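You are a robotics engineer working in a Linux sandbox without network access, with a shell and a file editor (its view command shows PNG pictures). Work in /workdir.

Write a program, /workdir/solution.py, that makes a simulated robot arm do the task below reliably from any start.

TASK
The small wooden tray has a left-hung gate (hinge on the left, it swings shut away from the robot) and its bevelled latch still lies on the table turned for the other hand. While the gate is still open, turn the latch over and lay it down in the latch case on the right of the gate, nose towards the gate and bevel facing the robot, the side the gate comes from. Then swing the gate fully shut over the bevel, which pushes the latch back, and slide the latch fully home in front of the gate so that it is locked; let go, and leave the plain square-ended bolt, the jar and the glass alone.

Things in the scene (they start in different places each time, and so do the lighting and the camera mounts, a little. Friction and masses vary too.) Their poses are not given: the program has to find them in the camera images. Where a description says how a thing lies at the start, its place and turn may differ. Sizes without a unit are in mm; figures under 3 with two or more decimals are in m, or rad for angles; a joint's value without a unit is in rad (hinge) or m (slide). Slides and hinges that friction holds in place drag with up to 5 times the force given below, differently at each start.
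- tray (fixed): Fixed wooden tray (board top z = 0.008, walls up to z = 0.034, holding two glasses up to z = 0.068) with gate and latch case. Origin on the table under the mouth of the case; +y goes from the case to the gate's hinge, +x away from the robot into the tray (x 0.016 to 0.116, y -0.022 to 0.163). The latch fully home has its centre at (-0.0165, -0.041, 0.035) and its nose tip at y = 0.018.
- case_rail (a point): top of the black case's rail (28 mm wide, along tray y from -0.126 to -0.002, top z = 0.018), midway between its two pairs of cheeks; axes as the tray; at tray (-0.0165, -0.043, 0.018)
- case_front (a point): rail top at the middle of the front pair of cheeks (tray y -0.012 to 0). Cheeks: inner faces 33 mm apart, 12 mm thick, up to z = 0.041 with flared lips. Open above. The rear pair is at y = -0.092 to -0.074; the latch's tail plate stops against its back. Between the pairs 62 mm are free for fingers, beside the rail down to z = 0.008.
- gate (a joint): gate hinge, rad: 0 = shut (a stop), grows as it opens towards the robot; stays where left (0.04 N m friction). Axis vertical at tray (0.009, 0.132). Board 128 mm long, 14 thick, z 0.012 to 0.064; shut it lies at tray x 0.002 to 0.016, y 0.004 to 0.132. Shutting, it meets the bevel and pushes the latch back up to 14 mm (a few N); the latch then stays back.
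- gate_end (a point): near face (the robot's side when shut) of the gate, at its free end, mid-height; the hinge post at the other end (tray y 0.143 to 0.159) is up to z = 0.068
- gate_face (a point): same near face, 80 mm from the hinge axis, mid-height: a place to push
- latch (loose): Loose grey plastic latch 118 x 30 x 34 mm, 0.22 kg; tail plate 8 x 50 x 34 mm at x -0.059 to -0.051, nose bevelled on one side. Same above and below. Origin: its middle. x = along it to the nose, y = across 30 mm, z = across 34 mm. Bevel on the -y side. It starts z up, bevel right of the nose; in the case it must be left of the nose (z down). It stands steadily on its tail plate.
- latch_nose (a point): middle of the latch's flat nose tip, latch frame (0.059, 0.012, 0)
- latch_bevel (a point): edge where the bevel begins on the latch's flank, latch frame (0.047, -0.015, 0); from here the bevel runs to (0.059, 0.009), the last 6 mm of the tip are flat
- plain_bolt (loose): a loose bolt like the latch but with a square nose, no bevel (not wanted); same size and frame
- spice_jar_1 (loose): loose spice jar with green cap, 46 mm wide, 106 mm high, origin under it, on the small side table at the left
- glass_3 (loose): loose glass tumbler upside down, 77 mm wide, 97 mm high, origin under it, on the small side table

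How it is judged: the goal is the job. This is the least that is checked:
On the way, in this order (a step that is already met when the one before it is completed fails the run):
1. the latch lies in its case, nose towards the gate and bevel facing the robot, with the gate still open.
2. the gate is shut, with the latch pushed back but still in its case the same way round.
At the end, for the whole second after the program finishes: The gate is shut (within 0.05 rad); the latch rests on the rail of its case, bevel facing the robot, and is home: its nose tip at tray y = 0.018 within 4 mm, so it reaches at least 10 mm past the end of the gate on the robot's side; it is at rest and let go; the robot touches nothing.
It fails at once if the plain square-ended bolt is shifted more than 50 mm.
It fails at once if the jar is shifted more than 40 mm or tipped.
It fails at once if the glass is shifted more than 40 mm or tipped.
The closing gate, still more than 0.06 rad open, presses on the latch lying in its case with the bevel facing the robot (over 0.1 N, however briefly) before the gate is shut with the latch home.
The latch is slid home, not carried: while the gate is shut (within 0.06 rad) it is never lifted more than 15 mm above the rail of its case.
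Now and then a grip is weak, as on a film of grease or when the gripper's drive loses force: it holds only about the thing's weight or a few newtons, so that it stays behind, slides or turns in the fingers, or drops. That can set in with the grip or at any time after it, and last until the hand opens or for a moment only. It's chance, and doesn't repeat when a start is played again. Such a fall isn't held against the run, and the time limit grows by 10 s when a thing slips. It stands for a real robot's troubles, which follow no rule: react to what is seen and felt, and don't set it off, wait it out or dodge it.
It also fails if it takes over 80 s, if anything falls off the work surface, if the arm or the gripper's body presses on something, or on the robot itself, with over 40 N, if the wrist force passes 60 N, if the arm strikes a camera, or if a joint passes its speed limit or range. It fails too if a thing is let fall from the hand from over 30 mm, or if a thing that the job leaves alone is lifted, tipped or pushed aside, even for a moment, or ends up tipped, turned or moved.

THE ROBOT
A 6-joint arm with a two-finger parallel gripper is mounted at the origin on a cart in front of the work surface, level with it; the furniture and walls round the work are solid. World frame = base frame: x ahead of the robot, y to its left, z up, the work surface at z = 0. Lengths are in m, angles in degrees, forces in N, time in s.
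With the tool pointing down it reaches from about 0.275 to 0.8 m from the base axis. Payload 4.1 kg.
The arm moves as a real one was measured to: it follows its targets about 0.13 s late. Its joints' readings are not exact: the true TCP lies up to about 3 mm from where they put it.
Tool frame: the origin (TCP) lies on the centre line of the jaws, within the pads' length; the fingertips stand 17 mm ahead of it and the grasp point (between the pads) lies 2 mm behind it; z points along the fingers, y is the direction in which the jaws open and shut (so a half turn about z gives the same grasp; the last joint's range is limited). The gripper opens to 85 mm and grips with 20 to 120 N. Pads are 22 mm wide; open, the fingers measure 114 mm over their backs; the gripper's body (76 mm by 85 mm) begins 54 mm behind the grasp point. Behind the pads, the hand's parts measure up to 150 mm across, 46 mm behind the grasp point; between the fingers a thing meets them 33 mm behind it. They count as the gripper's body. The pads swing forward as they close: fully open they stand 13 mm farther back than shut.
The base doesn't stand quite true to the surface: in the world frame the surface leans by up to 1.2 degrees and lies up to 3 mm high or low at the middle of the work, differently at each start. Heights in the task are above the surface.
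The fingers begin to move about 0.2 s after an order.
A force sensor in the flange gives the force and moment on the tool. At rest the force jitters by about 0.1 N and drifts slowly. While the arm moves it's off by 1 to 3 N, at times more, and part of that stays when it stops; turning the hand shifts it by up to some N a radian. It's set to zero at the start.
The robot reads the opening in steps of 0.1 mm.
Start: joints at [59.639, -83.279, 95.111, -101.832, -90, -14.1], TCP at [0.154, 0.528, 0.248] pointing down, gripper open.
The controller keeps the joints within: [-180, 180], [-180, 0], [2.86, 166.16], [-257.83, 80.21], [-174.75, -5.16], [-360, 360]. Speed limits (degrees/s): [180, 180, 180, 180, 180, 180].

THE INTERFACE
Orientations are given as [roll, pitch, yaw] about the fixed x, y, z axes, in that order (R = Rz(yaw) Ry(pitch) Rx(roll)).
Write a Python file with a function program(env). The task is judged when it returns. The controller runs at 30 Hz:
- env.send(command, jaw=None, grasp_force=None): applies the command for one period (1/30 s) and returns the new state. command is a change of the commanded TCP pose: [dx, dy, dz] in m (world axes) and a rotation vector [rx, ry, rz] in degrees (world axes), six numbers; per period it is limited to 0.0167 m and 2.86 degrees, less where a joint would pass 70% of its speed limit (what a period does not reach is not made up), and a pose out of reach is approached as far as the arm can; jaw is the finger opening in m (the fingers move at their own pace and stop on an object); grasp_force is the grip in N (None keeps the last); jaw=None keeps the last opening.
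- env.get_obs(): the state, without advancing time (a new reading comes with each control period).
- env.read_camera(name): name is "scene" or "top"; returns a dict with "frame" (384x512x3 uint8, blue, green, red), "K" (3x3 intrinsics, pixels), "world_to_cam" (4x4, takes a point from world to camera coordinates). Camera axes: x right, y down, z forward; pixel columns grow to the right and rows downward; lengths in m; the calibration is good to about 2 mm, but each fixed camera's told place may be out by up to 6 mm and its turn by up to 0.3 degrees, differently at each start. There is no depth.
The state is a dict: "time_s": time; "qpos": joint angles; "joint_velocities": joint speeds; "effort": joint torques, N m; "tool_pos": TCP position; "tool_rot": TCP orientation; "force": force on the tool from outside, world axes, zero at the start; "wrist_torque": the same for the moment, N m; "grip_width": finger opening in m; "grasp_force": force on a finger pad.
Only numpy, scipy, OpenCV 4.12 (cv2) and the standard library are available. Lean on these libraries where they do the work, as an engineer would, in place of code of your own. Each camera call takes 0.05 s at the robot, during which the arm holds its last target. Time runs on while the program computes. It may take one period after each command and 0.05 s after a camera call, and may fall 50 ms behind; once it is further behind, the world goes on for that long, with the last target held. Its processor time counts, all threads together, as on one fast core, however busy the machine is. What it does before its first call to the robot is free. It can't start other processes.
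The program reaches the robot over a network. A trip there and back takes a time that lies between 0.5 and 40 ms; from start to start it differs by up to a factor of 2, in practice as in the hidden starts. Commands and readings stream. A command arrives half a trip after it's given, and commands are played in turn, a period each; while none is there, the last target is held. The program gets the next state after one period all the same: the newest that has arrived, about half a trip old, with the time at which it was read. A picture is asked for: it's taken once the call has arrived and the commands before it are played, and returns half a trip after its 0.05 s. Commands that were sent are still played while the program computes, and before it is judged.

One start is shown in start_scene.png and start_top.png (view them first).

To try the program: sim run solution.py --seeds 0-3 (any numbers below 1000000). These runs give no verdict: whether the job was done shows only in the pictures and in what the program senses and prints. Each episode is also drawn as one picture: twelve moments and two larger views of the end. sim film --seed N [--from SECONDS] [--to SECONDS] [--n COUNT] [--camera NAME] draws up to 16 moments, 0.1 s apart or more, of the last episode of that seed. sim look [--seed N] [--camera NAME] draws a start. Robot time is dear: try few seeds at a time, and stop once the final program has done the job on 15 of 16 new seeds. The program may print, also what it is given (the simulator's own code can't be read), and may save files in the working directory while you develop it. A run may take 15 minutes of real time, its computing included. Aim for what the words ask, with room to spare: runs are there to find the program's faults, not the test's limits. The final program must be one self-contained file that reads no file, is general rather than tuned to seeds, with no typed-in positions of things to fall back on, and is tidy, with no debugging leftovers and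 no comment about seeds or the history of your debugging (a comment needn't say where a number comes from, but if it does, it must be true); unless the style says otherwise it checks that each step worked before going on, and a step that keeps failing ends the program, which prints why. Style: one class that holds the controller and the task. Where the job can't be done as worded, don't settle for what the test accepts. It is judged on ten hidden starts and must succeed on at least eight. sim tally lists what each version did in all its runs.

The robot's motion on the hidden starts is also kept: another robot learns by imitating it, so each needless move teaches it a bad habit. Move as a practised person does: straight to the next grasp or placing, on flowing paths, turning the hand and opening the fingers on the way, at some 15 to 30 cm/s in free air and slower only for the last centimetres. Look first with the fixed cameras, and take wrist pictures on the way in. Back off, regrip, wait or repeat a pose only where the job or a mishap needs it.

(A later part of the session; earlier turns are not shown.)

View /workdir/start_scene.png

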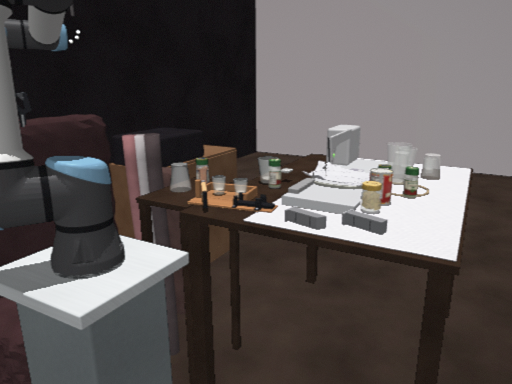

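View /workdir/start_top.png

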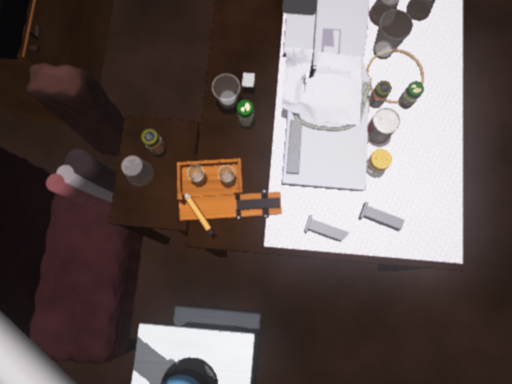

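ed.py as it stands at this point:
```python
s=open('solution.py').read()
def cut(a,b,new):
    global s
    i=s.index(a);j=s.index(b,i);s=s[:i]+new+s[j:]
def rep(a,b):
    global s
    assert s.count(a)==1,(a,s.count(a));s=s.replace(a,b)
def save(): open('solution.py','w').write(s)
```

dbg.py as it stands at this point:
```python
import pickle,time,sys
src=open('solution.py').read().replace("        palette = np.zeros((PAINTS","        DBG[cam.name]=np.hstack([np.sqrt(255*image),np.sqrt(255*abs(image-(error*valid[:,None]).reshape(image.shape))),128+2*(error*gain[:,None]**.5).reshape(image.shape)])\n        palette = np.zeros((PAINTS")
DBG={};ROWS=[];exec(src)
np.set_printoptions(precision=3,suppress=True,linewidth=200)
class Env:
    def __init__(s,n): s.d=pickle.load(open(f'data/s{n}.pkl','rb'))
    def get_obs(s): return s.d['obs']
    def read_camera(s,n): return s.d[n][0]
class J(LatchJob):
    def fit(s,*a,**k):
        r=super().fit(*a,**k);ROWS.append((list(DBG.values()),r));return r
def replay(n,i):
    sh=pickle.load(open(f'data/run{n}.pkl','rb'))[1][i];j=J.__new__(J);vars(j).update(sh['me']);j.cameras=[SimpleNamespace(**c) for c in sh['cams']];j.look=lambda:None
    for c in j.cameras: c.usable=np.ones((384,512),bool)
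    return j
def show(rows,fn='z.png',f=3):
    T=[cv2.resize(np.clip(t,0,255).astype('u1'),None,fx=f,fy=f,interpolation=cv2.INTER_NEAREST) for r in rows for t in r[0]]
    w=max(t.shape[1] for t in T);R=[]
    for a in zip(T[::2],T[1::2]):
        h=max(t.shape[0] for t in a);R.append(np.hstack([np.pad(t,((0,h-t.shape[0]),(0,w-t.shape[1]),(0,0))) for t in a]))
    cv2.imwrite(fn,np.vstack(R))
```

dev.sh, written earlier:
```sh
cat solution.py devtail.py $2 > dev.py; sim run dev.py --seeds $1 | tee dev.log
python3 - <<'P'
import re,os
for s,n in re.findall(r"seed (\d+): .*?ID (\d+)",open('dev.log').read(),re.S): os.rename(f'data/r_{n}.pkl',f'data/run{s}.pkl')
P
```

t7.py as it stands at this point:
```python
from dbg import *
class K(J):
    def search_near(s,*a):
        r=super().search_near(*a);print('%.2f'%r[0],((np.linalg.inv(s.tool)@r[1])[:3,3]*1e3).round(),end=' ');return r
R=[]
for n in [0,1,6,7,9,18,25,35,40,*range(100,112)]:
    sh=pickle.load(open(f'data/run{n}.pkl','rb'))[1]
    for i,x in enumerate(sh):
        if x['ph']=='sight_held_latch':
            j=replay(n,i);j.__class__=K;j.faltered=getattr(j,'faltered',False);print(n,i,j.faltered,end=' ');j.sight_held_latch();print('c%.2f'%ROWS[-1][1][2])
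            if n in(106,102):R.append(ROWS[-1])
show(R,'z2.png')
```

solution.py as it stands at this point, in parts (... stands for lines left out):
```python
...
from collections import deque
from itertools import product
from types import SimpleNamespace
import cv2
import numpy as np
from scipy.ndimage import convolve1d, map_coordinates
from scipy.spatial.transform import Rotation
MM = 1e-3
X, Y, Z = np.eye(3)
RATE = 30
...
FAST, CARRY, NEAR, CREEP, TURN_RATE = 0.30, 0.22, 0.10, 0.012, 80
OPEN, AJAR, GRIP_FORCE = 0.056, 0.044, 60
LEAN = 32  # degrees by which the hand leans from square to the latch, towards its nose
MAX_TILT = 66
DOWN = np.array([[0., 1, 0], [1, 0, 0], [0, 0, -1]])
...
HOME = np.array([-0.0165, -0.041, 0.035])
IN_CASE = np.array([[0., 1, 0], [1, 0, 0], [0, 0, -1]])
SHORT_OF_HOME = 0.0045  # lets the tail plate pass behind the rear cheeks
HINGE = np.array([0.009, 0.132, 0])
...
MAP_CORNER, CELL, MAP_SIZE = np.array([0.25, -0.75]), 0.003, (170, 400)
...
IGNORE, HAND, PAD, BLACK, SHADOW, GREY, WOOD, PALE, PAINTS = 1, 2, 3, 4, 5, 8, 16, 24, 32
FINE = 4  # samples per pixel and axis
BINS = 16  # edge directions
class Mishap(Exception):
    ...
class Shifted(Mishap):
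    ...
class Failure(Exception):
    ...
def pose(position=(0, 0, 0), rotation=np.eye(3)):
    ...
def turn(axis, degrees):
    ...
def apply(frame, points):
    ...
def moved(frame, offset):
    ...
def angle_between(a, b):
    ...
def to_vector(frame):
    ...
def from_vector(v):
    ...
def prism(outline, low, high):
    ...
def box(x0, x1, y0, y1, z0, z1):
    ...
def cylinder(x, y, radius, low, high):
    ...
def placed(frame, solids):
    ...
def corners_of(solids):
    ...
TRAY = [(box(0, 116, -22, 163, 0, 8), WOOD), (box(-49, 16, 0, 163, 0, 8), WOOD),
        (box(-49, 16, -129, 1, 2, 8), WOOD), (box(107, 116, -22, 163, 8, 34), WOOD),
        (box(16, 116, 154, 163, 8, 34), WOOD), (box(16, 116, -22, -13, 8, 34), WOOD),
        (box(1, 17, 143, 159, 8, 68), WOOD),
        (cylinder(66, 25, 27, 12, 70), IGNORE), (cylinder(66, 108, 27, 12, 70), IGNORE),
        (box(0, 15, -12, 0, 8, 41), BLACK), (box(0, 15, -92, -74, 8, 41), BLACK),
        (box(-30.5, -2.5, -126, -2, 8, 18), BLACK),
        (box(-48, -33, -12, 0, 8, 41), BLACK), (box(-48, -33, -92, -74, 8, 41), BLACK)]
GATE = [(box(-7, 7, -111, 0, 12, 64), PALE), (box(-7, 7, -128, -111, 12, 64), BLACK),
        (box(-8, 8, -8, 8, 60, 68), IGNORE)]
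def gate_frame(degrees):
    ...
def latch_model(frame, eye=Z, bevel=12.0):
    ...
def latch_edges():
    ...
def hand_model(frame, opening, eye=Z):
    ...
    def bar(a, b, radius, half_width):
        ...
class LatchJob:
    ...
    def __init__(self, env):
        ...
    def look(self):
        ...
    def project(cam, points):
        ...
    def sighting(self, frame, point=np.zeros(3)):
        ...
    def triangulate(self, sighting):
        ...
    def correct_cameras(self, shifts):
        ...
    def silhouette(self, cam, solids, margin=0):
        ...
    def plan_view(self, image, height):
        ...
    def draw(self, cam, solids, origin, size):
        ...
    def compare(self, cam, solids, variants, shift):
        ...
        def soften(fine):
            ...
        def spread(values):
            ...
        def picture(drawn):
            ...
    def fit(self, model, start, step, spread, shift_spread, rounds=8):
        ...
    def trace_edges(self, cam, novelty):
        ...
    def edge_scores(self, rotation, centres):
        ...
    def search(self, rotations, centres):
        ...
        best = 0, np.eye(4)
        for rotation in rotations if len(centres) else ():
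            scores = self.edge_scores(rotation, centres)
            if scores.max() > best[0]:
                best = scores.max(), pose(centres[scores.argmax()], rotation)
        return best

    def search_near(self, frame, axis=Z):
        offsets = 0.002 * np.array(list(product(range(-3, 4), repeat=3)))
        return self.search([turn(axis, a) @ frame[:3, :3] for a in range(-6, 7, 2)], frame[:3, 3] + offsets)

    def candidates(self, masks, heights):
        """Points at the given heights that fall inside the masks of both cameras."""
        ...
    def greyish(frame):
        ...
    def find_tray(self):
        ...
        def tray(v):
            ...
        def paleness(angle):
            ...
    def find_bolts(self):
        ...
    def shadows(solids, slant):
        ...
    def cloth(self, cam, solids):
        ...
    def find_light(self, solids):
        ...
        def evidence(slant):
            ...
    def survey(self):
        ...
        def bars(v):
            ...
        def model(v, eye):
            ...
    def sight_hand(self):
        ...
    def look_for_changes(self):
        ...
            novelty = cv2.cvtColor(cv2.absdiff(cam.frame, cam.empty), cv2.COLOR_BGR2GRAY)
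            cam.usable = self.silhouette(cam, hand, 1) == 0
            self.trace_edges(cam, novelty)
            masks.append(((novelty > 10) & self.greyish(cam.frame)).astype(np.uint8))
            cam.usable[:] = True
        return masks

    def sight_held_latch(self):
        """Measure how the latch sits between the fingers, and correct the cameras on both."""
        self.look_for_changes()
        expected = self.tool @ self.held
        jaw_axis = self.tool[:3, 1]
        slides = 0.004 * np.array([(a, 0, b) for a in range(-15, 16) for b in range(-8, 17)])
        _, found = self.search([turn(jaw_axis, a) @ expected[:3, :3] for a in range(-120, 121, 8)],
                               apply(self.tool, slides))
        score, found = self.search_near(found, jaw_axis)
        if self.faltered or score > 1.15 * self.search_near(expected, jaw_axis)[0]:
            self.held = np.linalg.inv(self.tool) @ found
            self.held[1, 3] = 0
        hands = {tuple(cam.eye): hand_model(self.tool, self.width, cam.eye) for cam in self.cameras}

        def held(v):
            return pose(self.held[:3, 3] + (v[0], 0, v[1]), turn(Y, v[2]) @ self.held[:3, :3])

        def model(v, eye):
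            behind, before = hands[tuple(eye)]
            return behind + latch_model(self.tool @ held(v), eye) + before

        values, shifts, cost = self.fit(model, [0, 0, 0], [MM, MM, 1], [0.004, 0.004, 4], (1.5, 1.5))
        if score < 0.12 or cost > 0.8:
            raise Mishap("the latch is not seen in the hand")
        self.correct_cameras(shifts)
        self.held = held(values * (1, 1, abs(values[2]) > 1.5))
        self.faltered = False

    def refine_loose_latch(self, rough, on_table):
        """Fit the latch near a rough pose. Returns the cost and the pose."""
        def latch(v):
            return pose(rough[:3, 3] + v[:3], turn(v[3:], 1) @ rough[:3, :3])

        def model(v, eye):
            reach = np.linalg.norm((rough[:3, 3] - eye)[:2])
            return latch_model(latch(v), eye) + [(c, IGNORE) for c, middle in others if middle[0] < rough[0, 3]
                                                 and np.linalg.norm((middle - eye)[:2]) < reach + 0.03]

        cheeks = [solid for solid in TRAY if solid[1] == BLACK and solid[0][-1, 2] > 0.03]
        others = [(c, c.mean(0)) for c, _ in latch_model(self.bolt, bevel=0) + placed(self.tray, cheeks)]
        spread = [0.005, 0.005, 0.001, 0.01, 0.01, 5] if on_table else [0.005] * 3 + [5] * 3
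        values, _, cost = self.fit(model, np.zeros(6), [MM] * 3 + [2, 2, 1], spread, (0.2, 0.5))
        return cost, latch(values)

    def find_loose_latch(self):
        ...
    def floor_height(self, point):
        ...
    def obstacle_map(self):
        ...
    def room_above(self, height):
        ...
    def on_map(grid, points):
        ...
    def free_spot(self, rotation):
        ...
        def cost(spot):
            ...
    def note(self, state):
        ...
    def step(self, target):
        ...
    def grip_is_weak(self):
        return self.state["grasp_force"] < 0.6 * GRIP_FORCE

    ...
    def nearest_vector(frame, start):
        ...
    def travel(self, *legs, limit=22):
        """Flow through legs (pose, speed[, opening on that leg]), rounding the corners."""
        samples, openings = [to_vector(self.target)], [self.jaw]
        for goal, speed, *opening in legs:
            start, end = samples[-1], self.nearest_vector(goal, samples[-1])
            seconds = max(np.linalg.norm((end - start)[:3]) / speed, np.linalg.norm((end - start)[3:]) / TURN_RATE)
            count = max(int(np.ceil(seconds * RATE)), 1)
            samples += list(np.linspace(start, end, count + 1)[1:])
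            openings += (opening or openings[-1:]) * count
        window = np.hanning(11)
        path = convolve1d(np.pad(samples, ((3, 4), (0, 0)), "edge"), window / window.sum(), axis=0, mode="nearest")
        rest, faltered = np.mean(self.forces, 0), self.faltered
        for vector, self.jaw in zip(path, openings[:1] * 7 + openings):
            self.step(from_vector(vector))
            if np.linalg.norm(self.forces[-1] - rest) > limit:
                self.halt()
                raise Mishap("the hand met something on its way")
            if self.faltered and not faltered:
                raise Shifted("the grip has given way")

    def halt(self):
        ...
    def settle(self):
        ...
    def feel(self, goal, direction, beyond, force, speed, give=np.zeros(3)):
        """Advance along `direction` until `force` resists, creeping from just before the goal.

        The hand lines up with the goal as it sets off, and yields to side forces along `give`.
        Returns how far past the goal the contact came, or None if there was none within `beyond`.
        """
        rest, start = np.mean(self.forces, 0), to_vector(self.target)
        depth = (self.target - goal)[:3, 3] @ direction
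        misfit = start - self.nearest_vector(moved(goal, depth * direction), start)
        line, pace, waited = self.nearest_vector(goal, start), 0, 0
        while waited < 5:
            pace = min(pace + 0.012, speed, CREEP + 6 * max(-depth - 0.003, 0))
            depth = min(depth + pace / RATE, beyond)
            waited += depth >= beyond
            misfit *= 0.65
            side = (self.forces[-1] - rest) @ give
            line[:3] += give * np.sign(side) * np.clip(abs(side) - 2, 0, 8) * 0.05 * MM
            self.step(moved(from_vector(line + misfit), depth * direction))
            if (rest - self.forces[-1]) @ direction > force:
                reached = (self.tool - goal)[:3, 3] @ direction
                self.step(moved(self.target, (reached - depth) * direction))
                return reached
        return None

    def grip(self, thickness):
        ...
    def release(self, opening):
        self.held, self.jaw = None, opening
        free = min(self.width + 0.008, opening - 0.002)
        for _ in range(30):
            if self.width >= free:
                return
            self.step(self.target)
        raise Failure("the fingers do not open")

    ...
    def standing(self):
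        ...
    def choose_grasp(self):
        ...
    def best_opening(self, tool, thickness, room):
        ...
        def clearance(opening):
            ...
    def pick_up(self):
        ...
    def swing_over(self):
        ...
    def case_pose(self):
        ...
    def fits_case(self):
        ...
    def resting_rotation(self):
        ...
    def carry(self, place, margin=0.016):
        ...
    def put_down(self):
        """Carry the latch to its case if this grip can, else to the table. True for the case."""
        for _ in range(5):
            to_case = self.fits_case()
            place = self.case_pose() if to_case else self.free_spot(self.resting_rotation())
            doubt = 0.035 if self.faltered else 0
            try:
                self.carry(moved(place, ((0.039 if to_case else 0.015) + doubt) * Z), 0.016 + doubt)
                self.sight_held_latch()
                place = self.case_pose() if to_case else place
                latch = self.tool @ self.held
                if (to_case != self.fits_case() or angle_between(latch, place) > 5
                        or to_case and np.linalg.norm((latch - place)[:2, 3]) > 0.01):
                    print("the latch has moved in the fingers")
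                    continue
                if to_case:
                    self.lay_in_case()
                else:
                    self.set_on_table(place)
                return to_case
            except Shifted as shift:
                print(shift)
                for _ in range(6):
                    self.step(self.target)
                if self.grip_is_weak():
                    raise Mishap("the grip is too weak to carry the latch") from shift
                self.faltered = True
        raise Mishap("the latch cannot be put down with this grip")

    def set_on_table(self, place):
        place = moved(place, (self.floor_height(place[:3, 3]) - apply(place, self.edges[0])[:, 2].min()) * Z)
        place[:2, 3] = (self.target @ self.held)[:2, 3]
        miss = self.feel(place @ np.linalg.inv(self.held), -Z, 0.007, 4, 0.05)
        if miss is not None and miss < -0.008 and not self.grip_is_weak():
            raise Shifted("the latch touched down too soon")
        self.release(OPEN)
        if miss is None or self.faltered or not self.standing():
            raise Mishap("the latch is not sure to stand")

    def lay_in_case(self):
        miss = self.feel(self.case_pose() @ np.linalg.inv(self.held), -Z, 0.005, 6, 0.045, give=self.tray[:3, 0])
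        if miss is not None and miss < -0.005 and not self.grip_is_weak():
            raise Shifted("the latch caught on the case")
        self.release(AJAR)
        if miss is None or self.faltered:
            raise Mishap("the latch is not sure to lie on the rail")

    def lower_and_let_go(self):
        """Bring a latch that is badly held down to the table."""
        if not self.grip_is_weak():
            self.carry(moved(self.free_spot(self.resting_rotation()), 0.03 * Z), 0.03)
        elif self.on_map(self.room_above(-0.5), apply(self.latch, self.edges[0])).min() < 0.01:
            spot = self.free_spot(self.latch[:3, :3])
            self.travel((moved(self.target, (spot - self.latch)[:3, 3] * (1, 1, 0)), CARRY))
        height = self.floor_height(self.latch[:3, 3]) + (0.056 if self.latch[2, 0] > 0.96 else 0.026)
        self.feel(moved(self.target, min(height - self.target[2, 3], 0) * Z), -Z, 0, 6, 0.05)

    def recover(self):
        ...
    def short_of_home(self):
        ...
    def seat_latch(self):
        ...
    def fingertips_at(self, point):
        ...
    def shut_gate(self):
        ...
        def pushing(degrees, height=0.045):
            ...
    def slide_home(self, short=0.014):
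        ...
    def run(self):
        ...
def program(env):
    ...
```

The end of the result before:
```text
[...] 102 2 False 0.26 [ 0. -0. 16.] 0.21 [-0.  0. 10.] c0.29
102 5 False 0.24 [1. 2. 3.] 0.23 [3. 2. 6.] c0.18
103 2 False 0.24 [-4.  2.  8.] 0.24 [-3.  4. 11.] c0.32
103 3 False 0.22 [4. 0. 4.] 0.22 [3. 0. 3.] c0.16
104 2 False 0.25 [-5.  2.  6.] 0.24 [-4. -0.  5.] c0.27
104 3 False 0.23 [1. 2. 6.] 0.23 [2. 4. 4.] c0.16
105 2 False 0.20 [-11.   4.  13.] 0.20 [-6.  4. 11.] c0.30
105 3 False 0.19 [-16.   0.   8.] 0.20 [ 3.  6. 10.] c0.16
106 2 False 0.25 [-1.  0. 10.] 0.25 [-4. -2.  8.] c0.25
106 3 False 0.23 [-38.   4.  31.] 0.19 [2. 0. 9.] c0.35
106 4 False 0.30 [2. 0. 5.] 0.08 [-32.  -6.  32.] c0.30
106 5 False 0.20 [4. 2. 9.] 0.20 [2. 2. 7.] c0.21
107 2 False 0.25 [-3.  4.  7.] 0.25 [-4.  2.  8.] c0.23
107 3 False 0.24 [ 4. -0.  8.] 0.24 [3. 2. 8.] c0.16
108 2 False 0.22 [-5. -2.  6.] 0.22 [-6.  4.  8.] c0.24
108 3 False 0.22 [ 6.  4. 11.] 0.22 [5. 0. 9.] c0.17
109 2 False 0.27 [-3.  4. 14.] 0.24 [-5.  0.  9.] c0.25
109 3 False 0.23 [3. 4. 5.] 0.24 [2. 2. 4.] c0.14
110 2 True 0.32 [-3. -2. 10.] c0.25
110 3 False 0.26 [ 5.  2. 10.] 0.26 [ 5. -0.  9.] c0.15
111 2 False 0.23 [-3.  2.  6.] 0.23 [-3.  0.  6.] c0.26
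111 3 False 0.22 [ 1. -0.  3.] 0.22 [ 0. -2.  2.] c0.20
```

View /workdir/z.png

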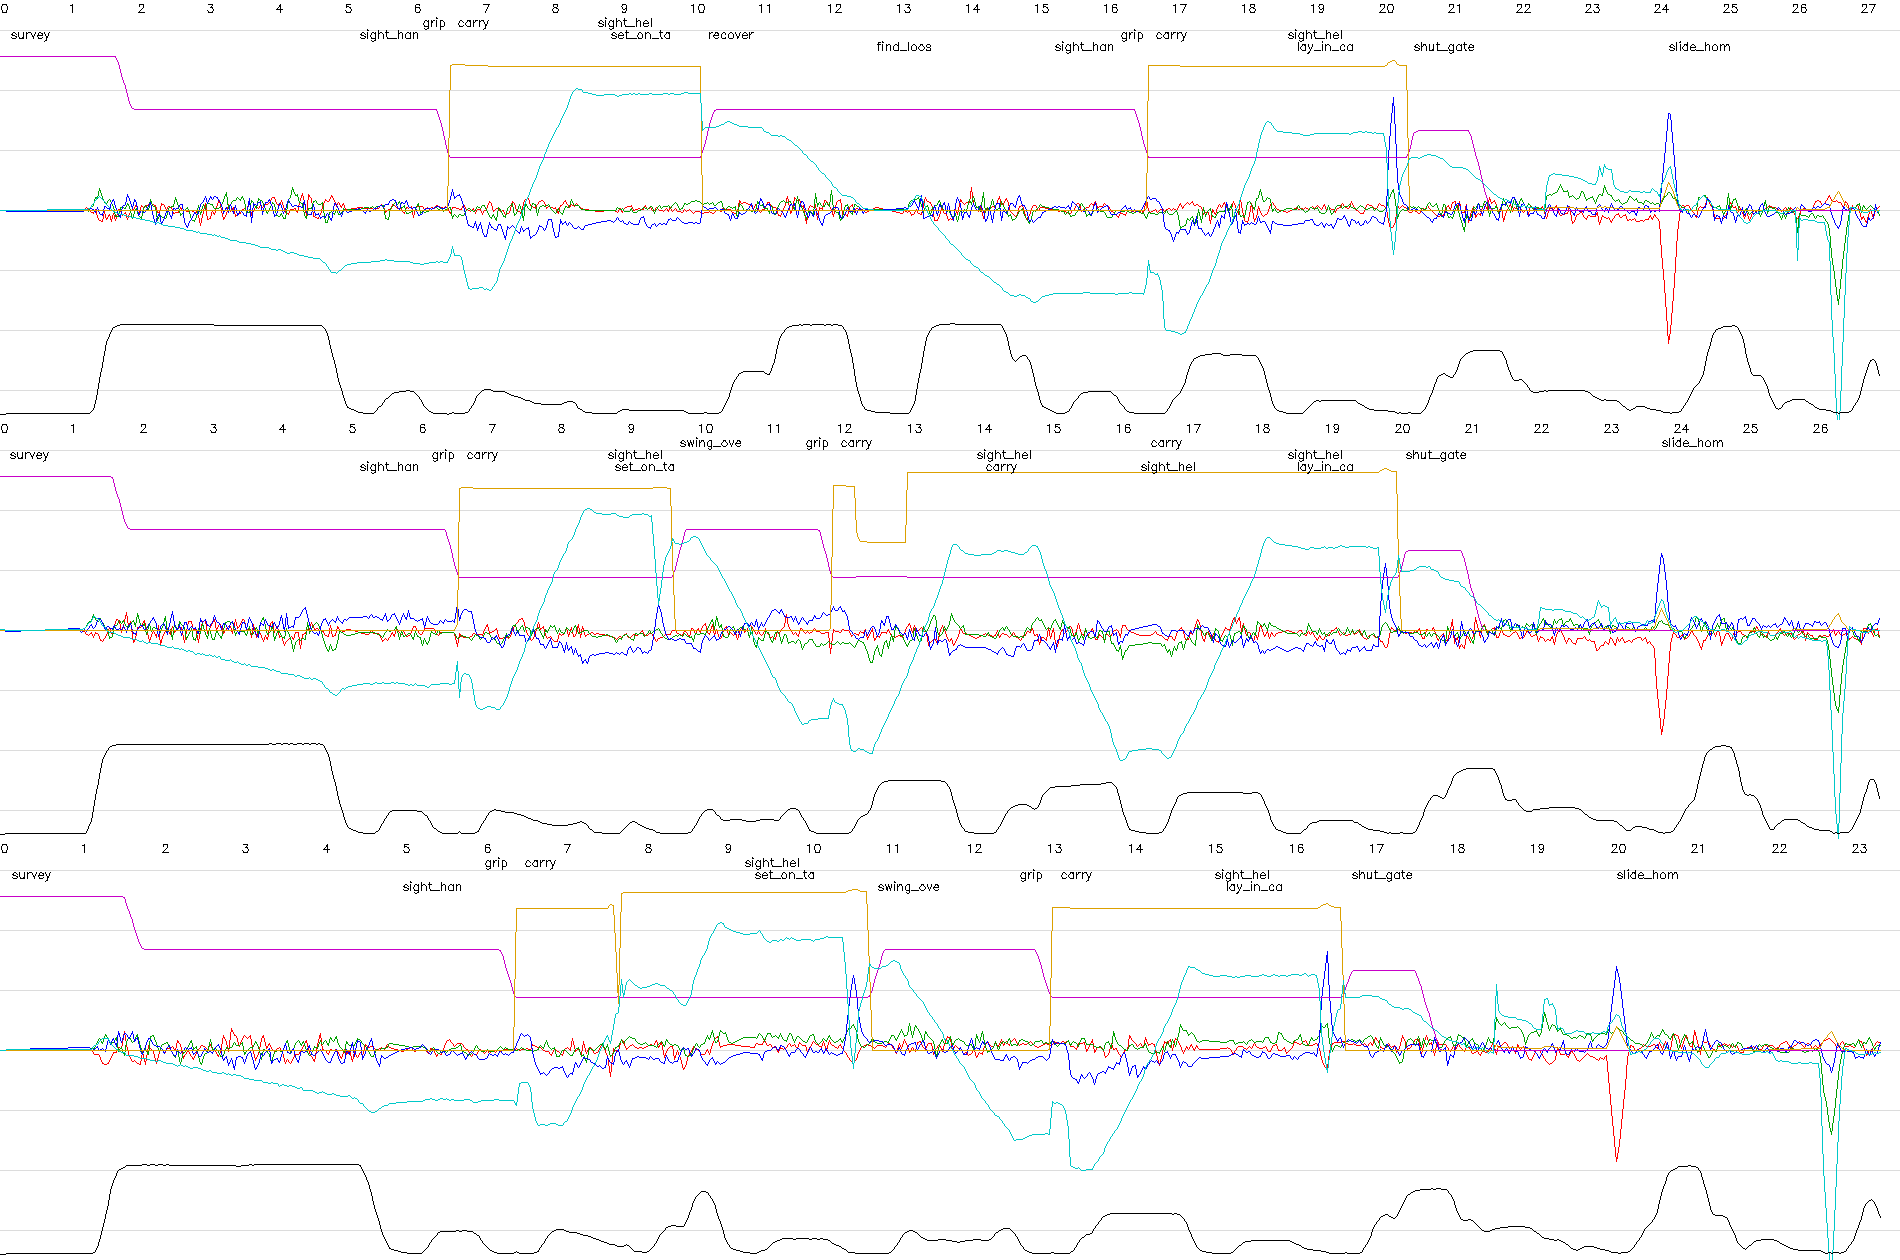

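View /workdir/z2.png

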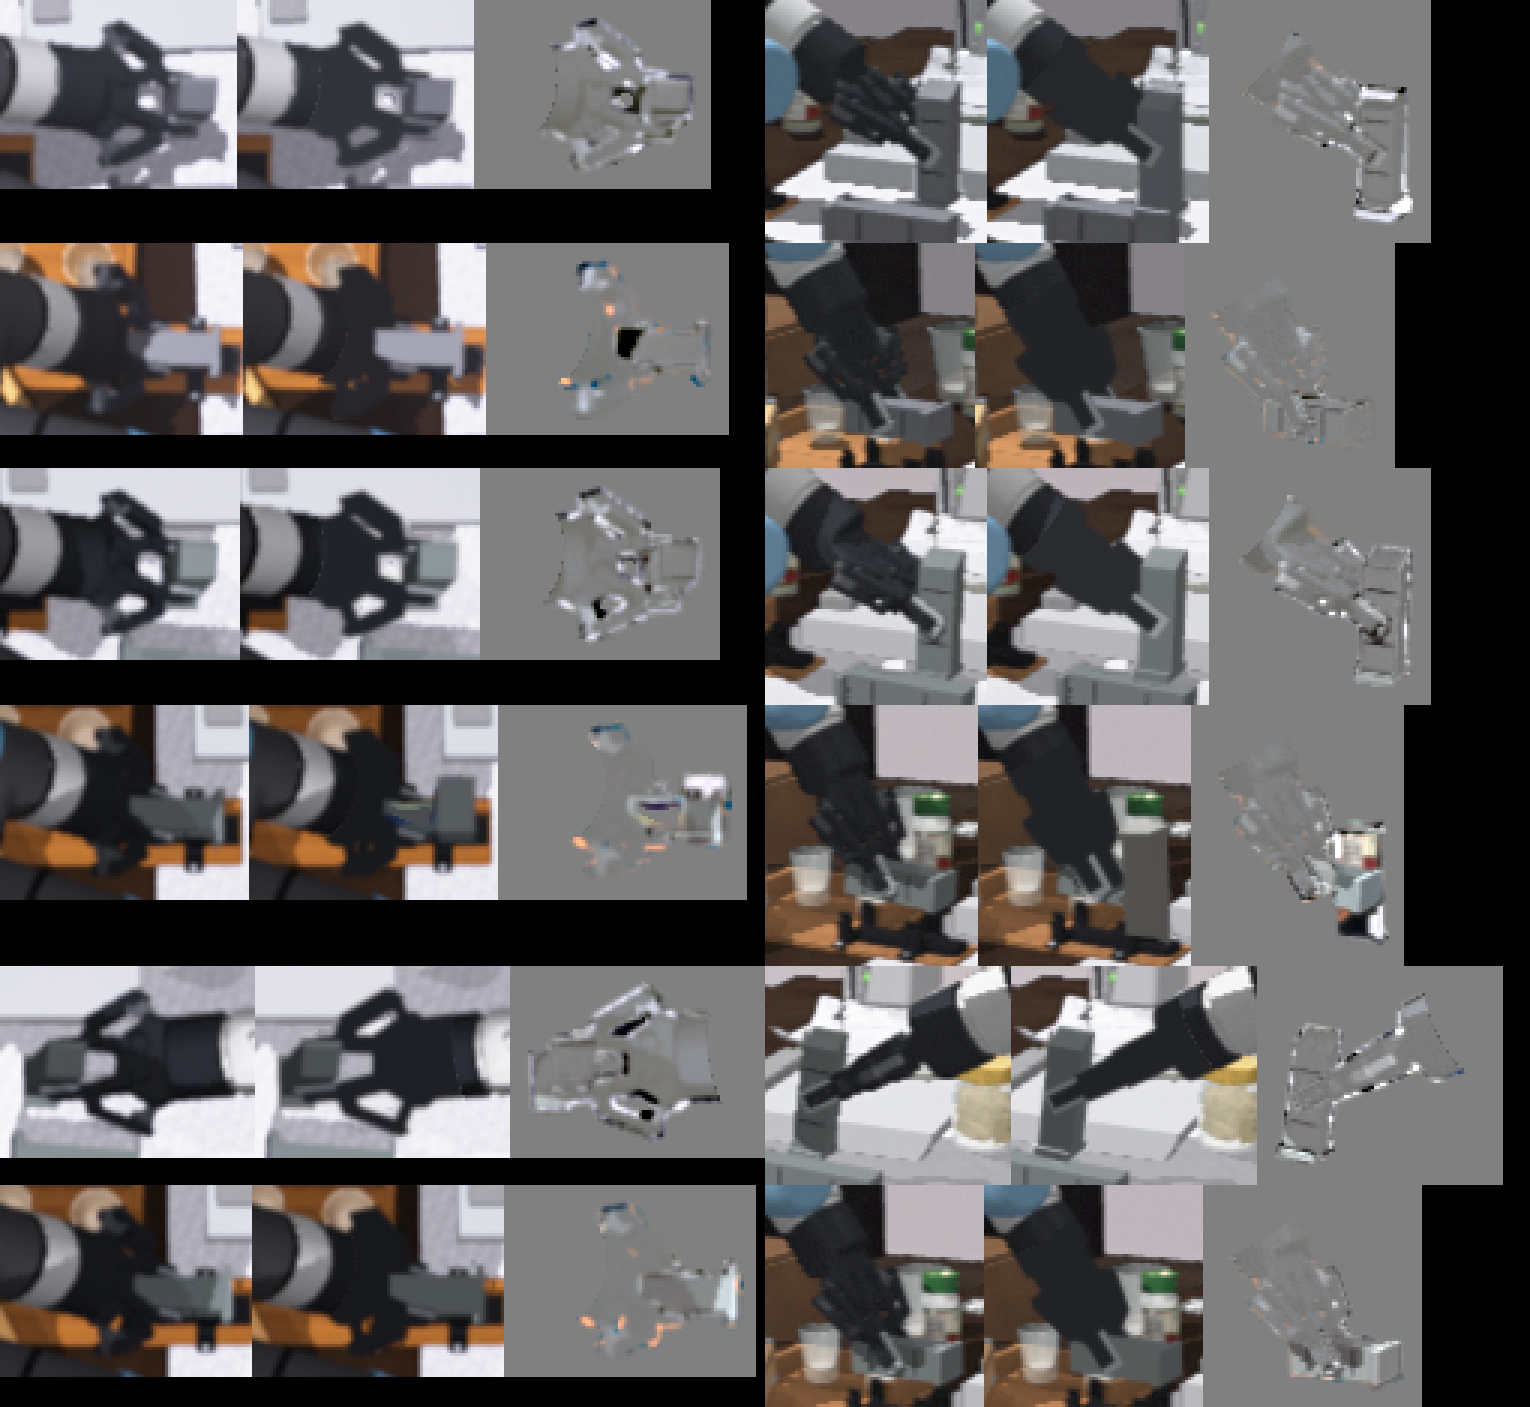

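```bash
cd /workdir; python3 - <<'E'
from ed import *
cut('''    def sight_held_latch''','''    def refine_loose''','''    def refine_held_latch(self, rough):
        """Fit the hand, and the latch near a rough pose in it. Returns cost, pose and picture shifts."""
        hands = {tuple(cam.eye): hand_model(self.tool, self.width, cam.eye) for cam in self.cameras}

        def held(v):
            return pose(rough[:3, 3] + (v[0], 0, v[1]), turn(Y, v[2]) @ rough[:3, :3])

        def model(v, eye):
            behind, before = hands[tuple(eye)]
            return behind + latch_model(self.tool @ held(v), eye) + before

        values, shifts, cost = self.fit(model, [0, 0, 0], [MM, MM, 1], [0.004, 0.004, 4], (1.5, 1.5))
        return cost, held(values), shifts

    def sight_held_latch(self):
        """Measure how the latch sits between the fingers, and correct the cameras on both."""
        self.look_for_changes()
        cost, held, shifts = self.refine_held_latch(self.held)
        latch = self.tool @ held
        score = self.edge_scores(latch[:3, :3], latch[None, :3, 3])[0]
        side = np.cross(self.held[1, :3], X)
        under_pads = np.array([0.003 * (a * X + b * side) for a in range(-18, 20) for b in range(-8, 9)])
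        rotations = [self.tool[:3, :3] @ turn(Y, a) @ self.held[:3, :3] for a in range(-100, 101, 5)]
        rival_score, rival = max((self.search([r], self.tool[:3, 3] - under_pads @ r.T) for r in rotations),
                                 key=lambda match: match[0])
        if rival_score > score and (angle_between(rival, latch) > 6 or np.linalg.norm((rival - latch)[:3, 3]) > 0.005):
            other = self.refine_held_latch(np.linalg.inv(self.tool) @ rival)
            if other[0] < cost * (1 if self.faltered else 0.9):
                cost, held, shifts = other
        if rival_score < 0.08 or cost > 0.8:
            raise Mishap("the latch is not seen in the hand")
        if angle_between(held, self.held) < 2:
            held[:3, :3] = self.held[:3, :3]
        self.correct_cameras(shifts)
        self.held, self.faltered = held, False

''')
rep("def search_near(self, frame, axis=Z)","def search_near(self, frame)");rep("[turn(axis, a) @ frame","[turn(Z, a) @ frame")
rep("0.6 * GRIP_FORCE","0.75 * GRIP_FORCE")
rep("                for _ in range(6):\n","                for _ in range(6):  # the arm comes to a stop\n")
save()
E
cat > t7.py <<'E'
from dbg import *
rng=np.random.default_rng(0)
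for n in [0,1,6,7,9,18,25,35,40,*range(100,112)]:
    sh=pickle.load(open(f'data/run{n}.pkl','rb'))[1]
    for i,x in enumerate(sh):
        if x['ph']=='sight_held_latch':
            j=replay(n,i);j.faltered=False;t=time.time();j.sight_held_latch();h=j.held;print(n,i,(h[:3,3]*1e3).round(1),'%.2fs'%(time.time()-t),end=' | wrong prior -> ')
            for d,a in((.006,6),(.012,12),(.015,45)):
                j=replay(n,i);j.faltered=True;j.held=pose(h[:3,3]+d*h[:3,0]*rng.choice([-1,1]),turn(Y,a*rng.choice([-1,1]))@h[:3,:3]);j.sight_held_latch();print('%.0fmm %.0fdeg'%(np.linalg.norm((j.held-h)[:3,3])*1e3,angle_between(j.held,h)),end='  ')
            print()
E
OPENBLAS_NUM_THREADS=1 python3 t7.py
cat > inj.sh <<'E'
# seed grip_no delay periods
cat > inj.py <<P
_p=program
class Faulty:
    def __init__(s,e): s.e=e;s.n=0;s.on=False;s.k=None;s.get_obs=e.get_obs;s.read_camera=e.read_camera
    def send(s,c,jaw=None,grasp_force=None):
        if s.k is not None:
            s.k+=1
            if $3*30<=s.k<$3*30+$4: jaw=0.031
        o=s.e.send(c,jaw=jaw,grasp_force=grasp_force);on=o['grasp_force']>40
        if on and not s.on:
            s.n+=1
            if s.n==$2: s.k=0
        s.on=on;return o
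def program(env): _p(Faulty(env))
P
bash dev.sh $1 inj.py | grep -v -e 'fit ' -e survey -e '1 run'
E
bash inj.sh 1 1 1.1 10; bash inj.sh 3 2 1.3 10; bash inj.sh 4 2 2.2 10
```

```text
0 2 [-4.3  0.   6. ] 0.38s | wrong prior -> 0mm 2deg  12mm 6deg  14mm 6deg  
0 3 [5.  0.  1.6] 0.24s | wrong prior -> 0mm 1deg  0mm 1deg  0mm 0deg  
1 2 [-5.5  0.   4.7] 0.14s | wrong prior -> 0mm 0deg  0mm 0deg  0mm 0deg  
1 3 [3.1 0.  3.3] 0.11s | wrong prior -> 0mm 1deg  0mm 1deg  0mm 1deg  
6 2 [-4.3  0.   5.3] 0.13s | wrong prior -> 0mm 0deg  0mm 0deg  0mm 0deg  
6 3 [4.4 0.  3.8] 0.11s | wrong prior -> 1mm 0deg  0mm 0deg  1mm 0deg  
7 2 [-6.5  0.   5.5] 0.31s | wrong prior -> 0mm 1deg  0mm 1deg  0mm 1deg  
7 3 [1.7 0.  4.1] 0.11s | wrong prior -> 0mm 1deg  0mm 1deg  0mm 1deg  
9 2 [-5.9  0.   4.8] 0.31s | wrong prior -> 2mm 0deg  0mm 1deg  4mm 4deg  
9 3 [4.2 0.  1.9] 0.12s | wrong prior -> 0mm 0deg  0mm 0deg  0mm 0deg  
18 2 [-3.6  0.   6.3] 0.15s | wrong prior -> 0mm 0deg  0mm 0deg  0mm 0deg  
18 3 [5.1 0.  4. ] 0.11s | wrong prior -> 1mm 0deg  1mm 1deg  0mm 0deg  
25 2 [-4.8  0.   4.9] 0.30s | wrong prior -> 1mm 1deg  0mm 1deg  3mm 4deg  
25 3 [3.5 0.  4.3] 0.10s | wrong prior -> 0mm 1deg  0mm 0deg  0mm 1deg  
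35 2 [-4.2  0.   5.2] 0.11s | wrong prior -> 0mm 1deg  0mm 1deg  0mm 1deg  
35 3 [3.4 0.  1.7] 0.12s | wrong prior -> 0mm 1deg  3mm 5deg  0mm 1deg  
40 2 [-4.7  0.   6.6] 0.10s | wrong prior -> 0mm 1deg  0mm 1deg  0mm 1deg  
40 3 [5.2 0.  4. ] 0.11s | wrong prior -> 0mm 1deg  0mm 1deg  0mm 1deg  
100 2 [-4.   0.   6.2] 0.29s | wrong prior -> 1mm 0deg  7mm 5deg  5mm 4deg  
100 3 [6.2 0.  4. ] 0.14s | wrong prior -> 0mm 0deg  1mm 1deg  8mm 18deg  
101 2 [-4.   0.   6.7] 0.13s | wrong prior -> 0mm 0deg  3mm 1deg  0mm 0deg  
101 3 [3.7 0.  3.3] 0.26s | wrong prior -> 0mm 0deg  0mm 1deg  0mm 1deg  
102 2 [-5.3  0.   4.7] 0.31s | wrong prior -> 0mm 1deg  4mm 2deg  14mm 3deg  
102 5 [2.9 0.  4.5] 0.11s | wrong prior -> 0mm 1deg  0mm 1deg  0mm 1deg  
103 2 [-4.2  0.   5.9] 0.11s | wrong prior -> 1mm 0deg  0mm 0deg  0mm 0deg  
103 3 [3.9 0.  2. ] 0.11s | wrong prior -> 0mm 0deg  1mm 0deg  0mm 0deg  
104 2 [-6.2  0.   4.1] 0.12s | wrong prior -> 0mm 1deg  0mm 1deg  0mm 0deg  
104 3 [3.1 0.  3.9] 0.09s | wrong prior -> 0mm 1deg  0mm 1deg  0mm 1deg  
105 2 [-4.7  0.   5.4] 0.30s | wrong prior -> 1mm 0deg  0mm 1deg  14mm 7deg  
105 3 [4.5 0.  3.2] 0.33s | wrong prior -> 0mm 0deg  0mm 0deg  0mm 0deg  
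106 2 [-4.3  0.   5.6] 0.11s | wrong prior -> 0mm 1deg  0mm 1deg  1mm 1deg  
106 3 [0.7 0.  5.2] 0.25s | wrong prior -> 0mm 0deg  7mm 9deg  6mm 9deg  
106 4 [ 1.1 -0.   5.7] 0.31s | wrong prior -> 0mm 0deg  0mm 0deg  0mm 0deg  
106 5 [1.4 0.  6.2] 0.13s | wrong prior -> 0mm 1deg  6mm 4deg  2mm 4deg  
107 2 [-6.   0.   4.8] 0.11s | wrong prior -> 0mm 0deg  0mm 1deg  0mm 0deg  
107 3 [3.5 0.  3.6] 0.24s | wrong prior -> 0mm 0deg  0mm 0deg  0mm 0deg  
108 2 [-6.   0.   4.6] 0.22s | wrong prior -> 0mm 0deg  0mm 1deg  0mm 0deg  
108 3 [4.3 0.  3.9] 0.23s | wrong prior -> 0mm 0deg  0mm 1deg  0mm 0deg  
109 2 [-3.2  0.   6.8] 0.16s | wrong prior -> 0mm 1deg  0mm 1deg  0mm 1deg  
109 3 [3.3 0.  3.1] 0.09s | wrong prior -> 0mm 0deg  1mm 0deg  0mm 0deg  
110 2 [-4.8  0.   7.9] 0.11s | wrong prior -> 0mm 0deg  2mm 1deg  1mm 0deg  
110 3 [3.8 0.  3.9] 0.10s | wrong prior -> 0mm 0deg  0mm 0deg  0mm 0deg  
111 2 [-5.1  0.   4.6] 0.14s | wrong prior -> 1mm 0deg  5mm 6deg  0mm 0deg  
111 3 [3.4 0.  2.9] 0.12s | wrong prior -> 0mm 1deg  0mm 0deg  0mm 1deg  
seed 1: ran (25.75 s, 1.63 s of it while the program computed)
  peaks (forces smoothed over 0.04 s; joint_speed as a share of its limit): {'wrist_N': 17.99, 'joint_speed': 0.48}
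  printed:
    gate open by 48 degrees; bevels of 12.4 and 1.6 mm
    4.8-4.9 sight_hand
    5.9-6.4 grip [-5.3  0.   6.7] w29.2
    the grip has given way
    the grip is too weak to carry the latch
        feel -53.3 [ 0.   0.  -0.8] [-1.5  0.5 15.9]
    10.3-10.5 find_loose_latch 0.45757782 [ 475.4 -247.3   62.1] [ 0. -0.  1.] [0. 1. 0.]
    7.8-10.5 recover
    12.7-12.9 sight_hand
    13.7-14.2 grip [3.  0.  3.1] w29.3
    14.2-16.0 carry [3.  0.  3.1] w29.3
    16.0-16.2 sight_held_latch [4.1 0.  1.2] w29.3
        feel -0.3 [ -1.2  -1.6 -40. ] [-2.4  3.5 15.1]
    16.2-17.9 lay_in_case
        feel -0.8 [ 8.  -1.4  0. ] [-12.6  -0.8   8.2]
    17.9-21.3 shut_gate
        feel -0.1 [-3.5 25.7  0. ] [  4.3 -13.1  -5. ]
    21.3-24.4 slide_home
    the gate is shut and the latch is home
    ID 2656414
seed 1 drawn, picture: /workdir/pics/film_73_1.png
seed 3: ran (28.92 s, 1.72 s of it while the program computed)
  peaks (forces smoothed over 0.04 s; joint_speed as a share of its limit): {'wrist_N': 22.75, 'joint_speed': 0.64}
  printed:
    gate open by 45 degrees; bevels of 13.7 and -0.2 mm
    5.0-5.1 sight_hand
    6.1-6.6 grip [-5.3  0.   6.7] w29.2
    6.6-8.5 carry [-5.3  0.   6.7] w29.2
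    8.5-8.6 sight_held_latch [-4.7  0.   6.5] w29.2
        feel -0.8 [  0.   -0.  -12.6] [-2.   1.   9.8]
    8.6-9.8 set_on_table
    11.6-12.1 grip [3.1 0.  3.1] w29.2
    9.8-12.1 swing_over [3.1 0.  3.1] w29.2
    the grip has given way
    the grip is too weak to carry the latch
    the latch slipped out of the fingers
    16.5-16.6 find_loose_latch 0.44471356 [ 467.5 -162.7   31.3] [-0.1  1.   0. ] [-0.  0. -1.]
    13.9-16.6 recover
        feel 1.4 [-0.9 31.9  0. ] [ -1.1 -11.5  -1.7]
    16.6-21.0 slide_home
        feel -2.6 [ 6.  -2.3  0. ] [-16.6   1.5  11.1]
    21.0-24.3 shut_gate
        feel 1.5 [-0.8 27.5  0. ] [  1.  -14.1  -3.5]
    24.3-27.6 slide_home
    the gate is shut and the latch is home
    ID 2663511
seed 3 drawn, picture: /workdir/pics/film_74_3.png
seed 4: ran (44.16 s, 1.91 s of it while the program computed)
  peaks (forces smoothed over 0.04 s; joint_speed as a share of its limit): {'wrist_N': 42.33, 'joint_speed': 0.49}
  printed:
    gate open by 55 degrees; bevels of 13.3 and 0.9 mm
    4.8-5.0 sight_hand
    5.9-6.4 grip [-5.3  0.   6.7] w29.2
    6.4-8.3 carry [-5.3  0.   6.7] w29.2
    8.3-8.5 sight_held_latch [-5.   0.   5.9] w29.2
        feel -1.6 [  0.    0.  -11.6] [-0.5  2.3  9.5]
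    8.5-9.5 set_on_table
    11.3-11.8 grip [3.1 0.  3.1] w29.2
    9.5-11.8 swing_over [3.1 0.  3.1] w29.2
    11.8-13.6 carry [3.1 0.  3.1] w29.2
    13.6-13.8 sight_held_latch [4.9 0.  4.4] w29.2
        feel -7.0 [ -0.9   0.7 -30.4] [-5.5  5.7 40.8]
    the latch caught on the case
    the hand met something on its way
    15.3-17.4 carry [4.9 0.  4.4] w29.0
        feel -3.1 [  0.    0.  -28.1] [-0.9 -2.8 16.8]
    20.8-21.0 find_loose_latch 0.38348058 [ 449.9 -310.2   66.3] [0. 0. 1.] [ 0.1  1.  -0. ]
    15.3-21.0 recover
    23.3-23.5 sight_hand
    24.3-24.8 grip [3.  0.  3.2] w29.5
    the grip has given way
    the grip is too weak to carry the latch
        feel None [ 0.   0.  -6.9] [ 0.3 -0.6  4.1]
    28.3-28.5 find_loose_latch 0.40014085 [ 453.8 -310.3   63.4] [0. 0. 1.] [ 0.  1. -0.]
    25.2-28.5 recover
    30.8-31.0 sight_hand
    31.8-32.3 grip [3.1 0.  3.1] w29.2
    32.3-34.2 carry [3.1 0.  3.1] w29.2
    34.2-34.3 sight_held_latch [7.6 0.  1.9] w29.2
        feel -1.4 [ -2.8  -3.5 -35.9] [-2.3  3.7 15.7]
    34.3-36.0 lay_in_case
        feel -1.4 [ 6.8 -3.3  0. ] [-16.4   1.9  10.8]
    36.0-39.6 shut_gate
        feel 0.6 [ 3.4 26.4  0. ] [  0.8 -14.7  -2.6]
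    39.6-42.8 slide_home
    the gate is shut and the latch is home
    ID 2624441
seed 4 drawn, picture: /workdir/pics/film_75_4.png
```

```bash
cd /workdir; python3 - <<'E'
from ed import *
rep("if np.linalg.norm(self.forces[-1] - rest) > limit:","force = self.forces[-1]\n            if np.linalg.norm(force - rest) > limit and force @ force > rest @ rest:")
rep("            pace = min(pace + 0.012, speed, CREEP","            pace = min(pace + 0.012, 0.02 if self.faltered else speed, CREEP")
rep("6, 0.045, give","6, 0.038, give")
rep("-Z, 0.007, 4, 0.05)","-Z, 0.012, 4, 0.04)")
rep("-Z, 0, 6, 0.05)","-Z, 0, 6, 0.03)")
rep("self.held, self.jaw = None, opening","self.held, self.faltered, self.jaw = None, False, opening")
rep('''        self.release(OPEN)
        if miss is None or self.faltered or not''','''        doubtful = miss is None or self.faltered
        self.release(OPEN)
        if doubtful or not''')
rep('''        self.release(AJAR)
        if miss is None or self.faltered:''','''        doubtful = miss is None or self.faltered
        self.release(AJAR)
        if doubtful:''')
rep('''not sure to stand")
''','''not sure to stand")
        self.latch[2, 3] = np.clip(self.latch[2, 3], place[2, 3] - 0.002, place[2, 3] + 0.002)
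''')
rep('''        if rival_score > score and (angle_between(rival, latch) > 6 or np.linalg.norm((rival - latch)[:3, 3]) > 0.005):''','''        differs = angle_between(rival, latch) > 6 or np.linalg.norm((rival - latch)[:3, 3]) > 0.005
        if differs and rival_score > score * (1 if self.faltered else 1.15):''')
save()
E
for a in "5 1 0.75 10" "12 2 0.85 12" "10 2 1.05 12" "17 2 1.5 12" "14 2 0.6 3"; do bash inj.sh $a | grep -v -e carry\  -e sight_hand -e swing; done; sim tally | tail -7
```

```text
seed 5: ran (30.67 s, 1.4 s of it while the program computed)
  peaks (forces smoothed over 0.04 s; joint_speed as a share of its limit): {'wrist_N': 17.79, 'joint_speed': 0.48}
  printed:
    gate open by 44 degrees; bevels of 10.2 and -2.4 mm
    5.8-6.3 grip [-5.4  0.   6.7] w29.2
    the grip has given way
        feel -49.6 [ 0.  0. -1.] [-2.2 -2.1 10.2]
    10.0-10.2 find_loose_latch 0.4617511 [ 427.9 -352.3   16. ] [-0.4 -0.9 -0. ] [ 0. -0.  1.]
    7.4-10.2 recover
    13.2-13.7 grip [-5.4  0.   6.7] w29.2
    15.6-15.7 sight_held_latch [-8.5  0.   5.4] w29.2
        feel -0.6 [ -0.   -0.  -15.3] [0.2 1.6 6.5]
    15.7-16.9 set_on_table
    18.7-19.2 grip [3.1 0.  3.1] w29.2
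    21.0-21.1 sight_held_latch [4.2 0.  4.3] w29.2
        feel 0.0 [ -0.2   1.1 -37.6] [-3.3  2.9 11.4]
    21.1-22.9 lay_in_case
        feel -2.0 [ 6.4 -2.9  0. ] [-13.3   1.3   9.3]
    22.9-26.1 shut_gate
        feel 0.5 [ 1.8 26.4  0. ] [  1.1 -11.3  -3.6]
    26.1-29.4 slide_home
    the gate is shut and the latch is home
    ID 2685229
seed 5 drawn, picture: /workdir/pics/film_76_5.png
seed 12: ran (32.41 s, 1.6 s of it while the program computed)
  peaks (forces smoothed over 0.04 s; joint_speed as a share of its limit): {'wrist_N': 25.27, 'joint_speed': 0.54}
  printed:
    gate open by 50 degrees; bevels of 11.7 and -0.7 mm
    6.2-6.8 grip [-5.3  0.   6.7] w29.2
    8.6-8.8 sight_held_latch [-4.5  0.   6. ] w29.2
        feel -1.2 [ -0.  -0. -13.] [-0.8  2.1  8.7]
    8.8-9.9 set_on_table
    11.7-12.2 grip [3.1 0.  3.2] w29.2
    the grip has given way
        feel -71.6 [0.  0.  0.2] [-4.   0.6 13.9]
    16.7-16.8 find_loose_latch 0.39269406 [ 500.  -360.3   64.8] [-0.  0.  1.] [ 0.  1. -0.]
    13.4-16.8 recover
    20.2-20.7 grip [3.1 0.  3.1] w29.2
    22.7-22.9 sight_held_latch [4.8 0.  3.2] w29.2
        feel -0.4 [ -3.7  -1.6 -36.7] [-2.1  2.1 12.7]
    22.9-24.6 lay_in_case
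        feel -2.5 [ 5.8 -3.   0. ] [-12.8   2.4   9.8]
    24.6-27.9 shut_gate
        feel 0.1 [ 2.5 26.   0. ] [ -0.7 -12.2  -4.4]
    27.9-31.1 slide_home
    the gate is shut and the latch is home
    ID 2550430
seed 12 drawn, picture: /workdir/pics/film_77_12.png
seed 10: ran (32.17 s, 1.52 s of it while the program computed)
  peaks (forces smoothed over 0.04 s; joint_speed as a share of its limit): {'wrist_N': 18.03, 'joint_speed': 0.55}
  printed:
    gate open by 52 degrees; bevels of 9.8 and -2.3 mm
    5.8-6.3 grip [-5.3  0.   6.7] w29.2
    8.2-8.4 sight_held_latch [-5.7  0.   3.6] w29.2
        feel -1.2 [ -0.  -0. -15.] [-0.5  2.5  9.5]
    8.4-9.7 set_on_table
    11.5-12.0 grip [3.1 0.  3.1] w29.2
    the grip has given way
        feel -48.4 [ 0.   0.  -9.1] [1.2 2.3 7.5]
    17.3-17.4 find_loose_latch 0.43305653 [ 443.4 -313.5   22.4] [0.2 1.  0. ] [ 0.  0. -1.]
    13.4-17.4 recover
    20.4-20.9 grip [5.5 0.  6.6] w29.0
    22.4-22.5 sight_held_latch [3.7 0.  7.7] w29.0
        feel -0.5 [ -0.7   3.2 -38.2] [-2.7  2.9 11.9]
    22.5-24.3 lay_in_case
        feel -0.8 [ 7.4 -3.3  0. ] [-12.7   1.5   9. ]
    24.3-27.7 shut_gate
        feel 0.0 [ 2.8 25.9  0. ] [  1.6 -11.1  -2.5]
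    27.7-30.9 slide_home
    the gate is shut and the latch is home
    ID 2665787
seed 10 drawn, picture: /workdir/pics/film_78_10.png
seed 17: ran (24.73 s, 1.59 s of it while the program computed)
  peaks (forces smoothed over 0.04 s; joint_speed as a share of its limit): {'wrist_N': 17.45, 'joint_speed': 0.52}
  printed:
    gate open by 47 degrees; bevels of 12.8 and 1.0 mm
    6.0-6.5 grip [-5.3  0.   6.7] w29.2
    8.3-8.5 sight_held_latch [-4.5  0.   5.2] w29.2
        feel -0.6 [  0.   -0.  -12.9] [-1.1  2.6  8. ]
    8.5-9.6 set_on_table
    11.4-11.9 grip [3.1 0.  3.1] w29.2
    the grip has given way
    the latch slipped out of the fingers
    16.6-16.8 find_loose_latch 0.44928813 [ 496.3 -148.8   35.8] [0. 1. 0.] [-0.1  0.  -1. ]
    14.0-16.8 recover
        feel -3.2 [ 5.3 -2.7  0. ] [-12.7   2.8  10.6]
    16.8-20.2 shut_gate
        feel 0.5 [ 1.1 26.4  0. ] [  2.  -12.4  -1.7]
    20.2-23.4 slide_home
    the gate is shut and the latch is home
    ID 2666572
seed 17 drawn, picture: /workdir/pics/film_79_17.png
seed 14: ran (25.3 s, 1.44 s of it while the program computed)
  peaks (forces smoothed over 0.04 s; joint_speed as a share of its limit): {'wrist_N': 19.32, 'joint_speed': 0.64}
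  printed:
    gate open by 56 degrees; bevels of 12.0 and 0.1 mm
    5.9-6.4 grip [-5.3  0.   6.7] w29.2
    8.2-8.4 sight_held_latch [-5.1  0.   4.7] w29.2
        feel -1.0 [  0.   -0.  -13.2] [0.1 1.5 6.4]
    8.4-9.5 set_on_table
    11.3-11.8 grip [3.1 0.  3.2] w29.2
    the grip has given way
    14.3-14.4 sight_held_latch [-8.8 -0.  15. ] w29.0
    the latch has moved in the fingers
    15.2-15.4 sight_held_latch [-9.4 -0.  15.1] w29.0
        feel -1.1 [  0.    0.6 -38.2] [-2.8  1.7 12.9]
    15.4-17.1 lay_in_case
        feel -0.8 [ 8.  -1.5  0. ] [-14.5   0.   10.2]
    17.1-20.8 shut_gate
        feel 1.0 [-3.2 26.8  0. ] [  2.3 -10.9  -3.9]
    20.8-24.0 slide_home
    the gate is shut and the latch is home
    ID 2557053
seed 14 drawn, picture: /workdir/pics/film_80_14.png
version 9, dev.py: 1 runs, on seeds 4; peak wrist force 42 N, highest fall 11 mm, largest shift of a thing to be left alone 0 mm
version 10, dev.py: 1 runs, on seeds 5; peak wrist force 18 N, highest fall 10 mm, largest shift of a thing to be left alone 0 mm
version 11, dev.py: 1 runs, on seeds 12; peak wrist force 25 N, highest fall 4 mm, largest shift of a thing to be left alone 1 mm
version 12, dev.py: 1 runs, on seeds 10; peak wrist force 18 N, highest fall 12 mm, largest shift of a thing to be left alone 0 mm
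version 13, dev.py: 1 runs, on seeds 17; peak wrist force 17 N, highest fall 23 mm, largest shift of a thing to be left alone 0 mm
version 14, dev.py: 1 runs, on seeds 14; peak wrist force 19 N, highest fall 5 mm, largest shift of a thing to be left alone 0 mm
The program as it stands hasn't run.
```

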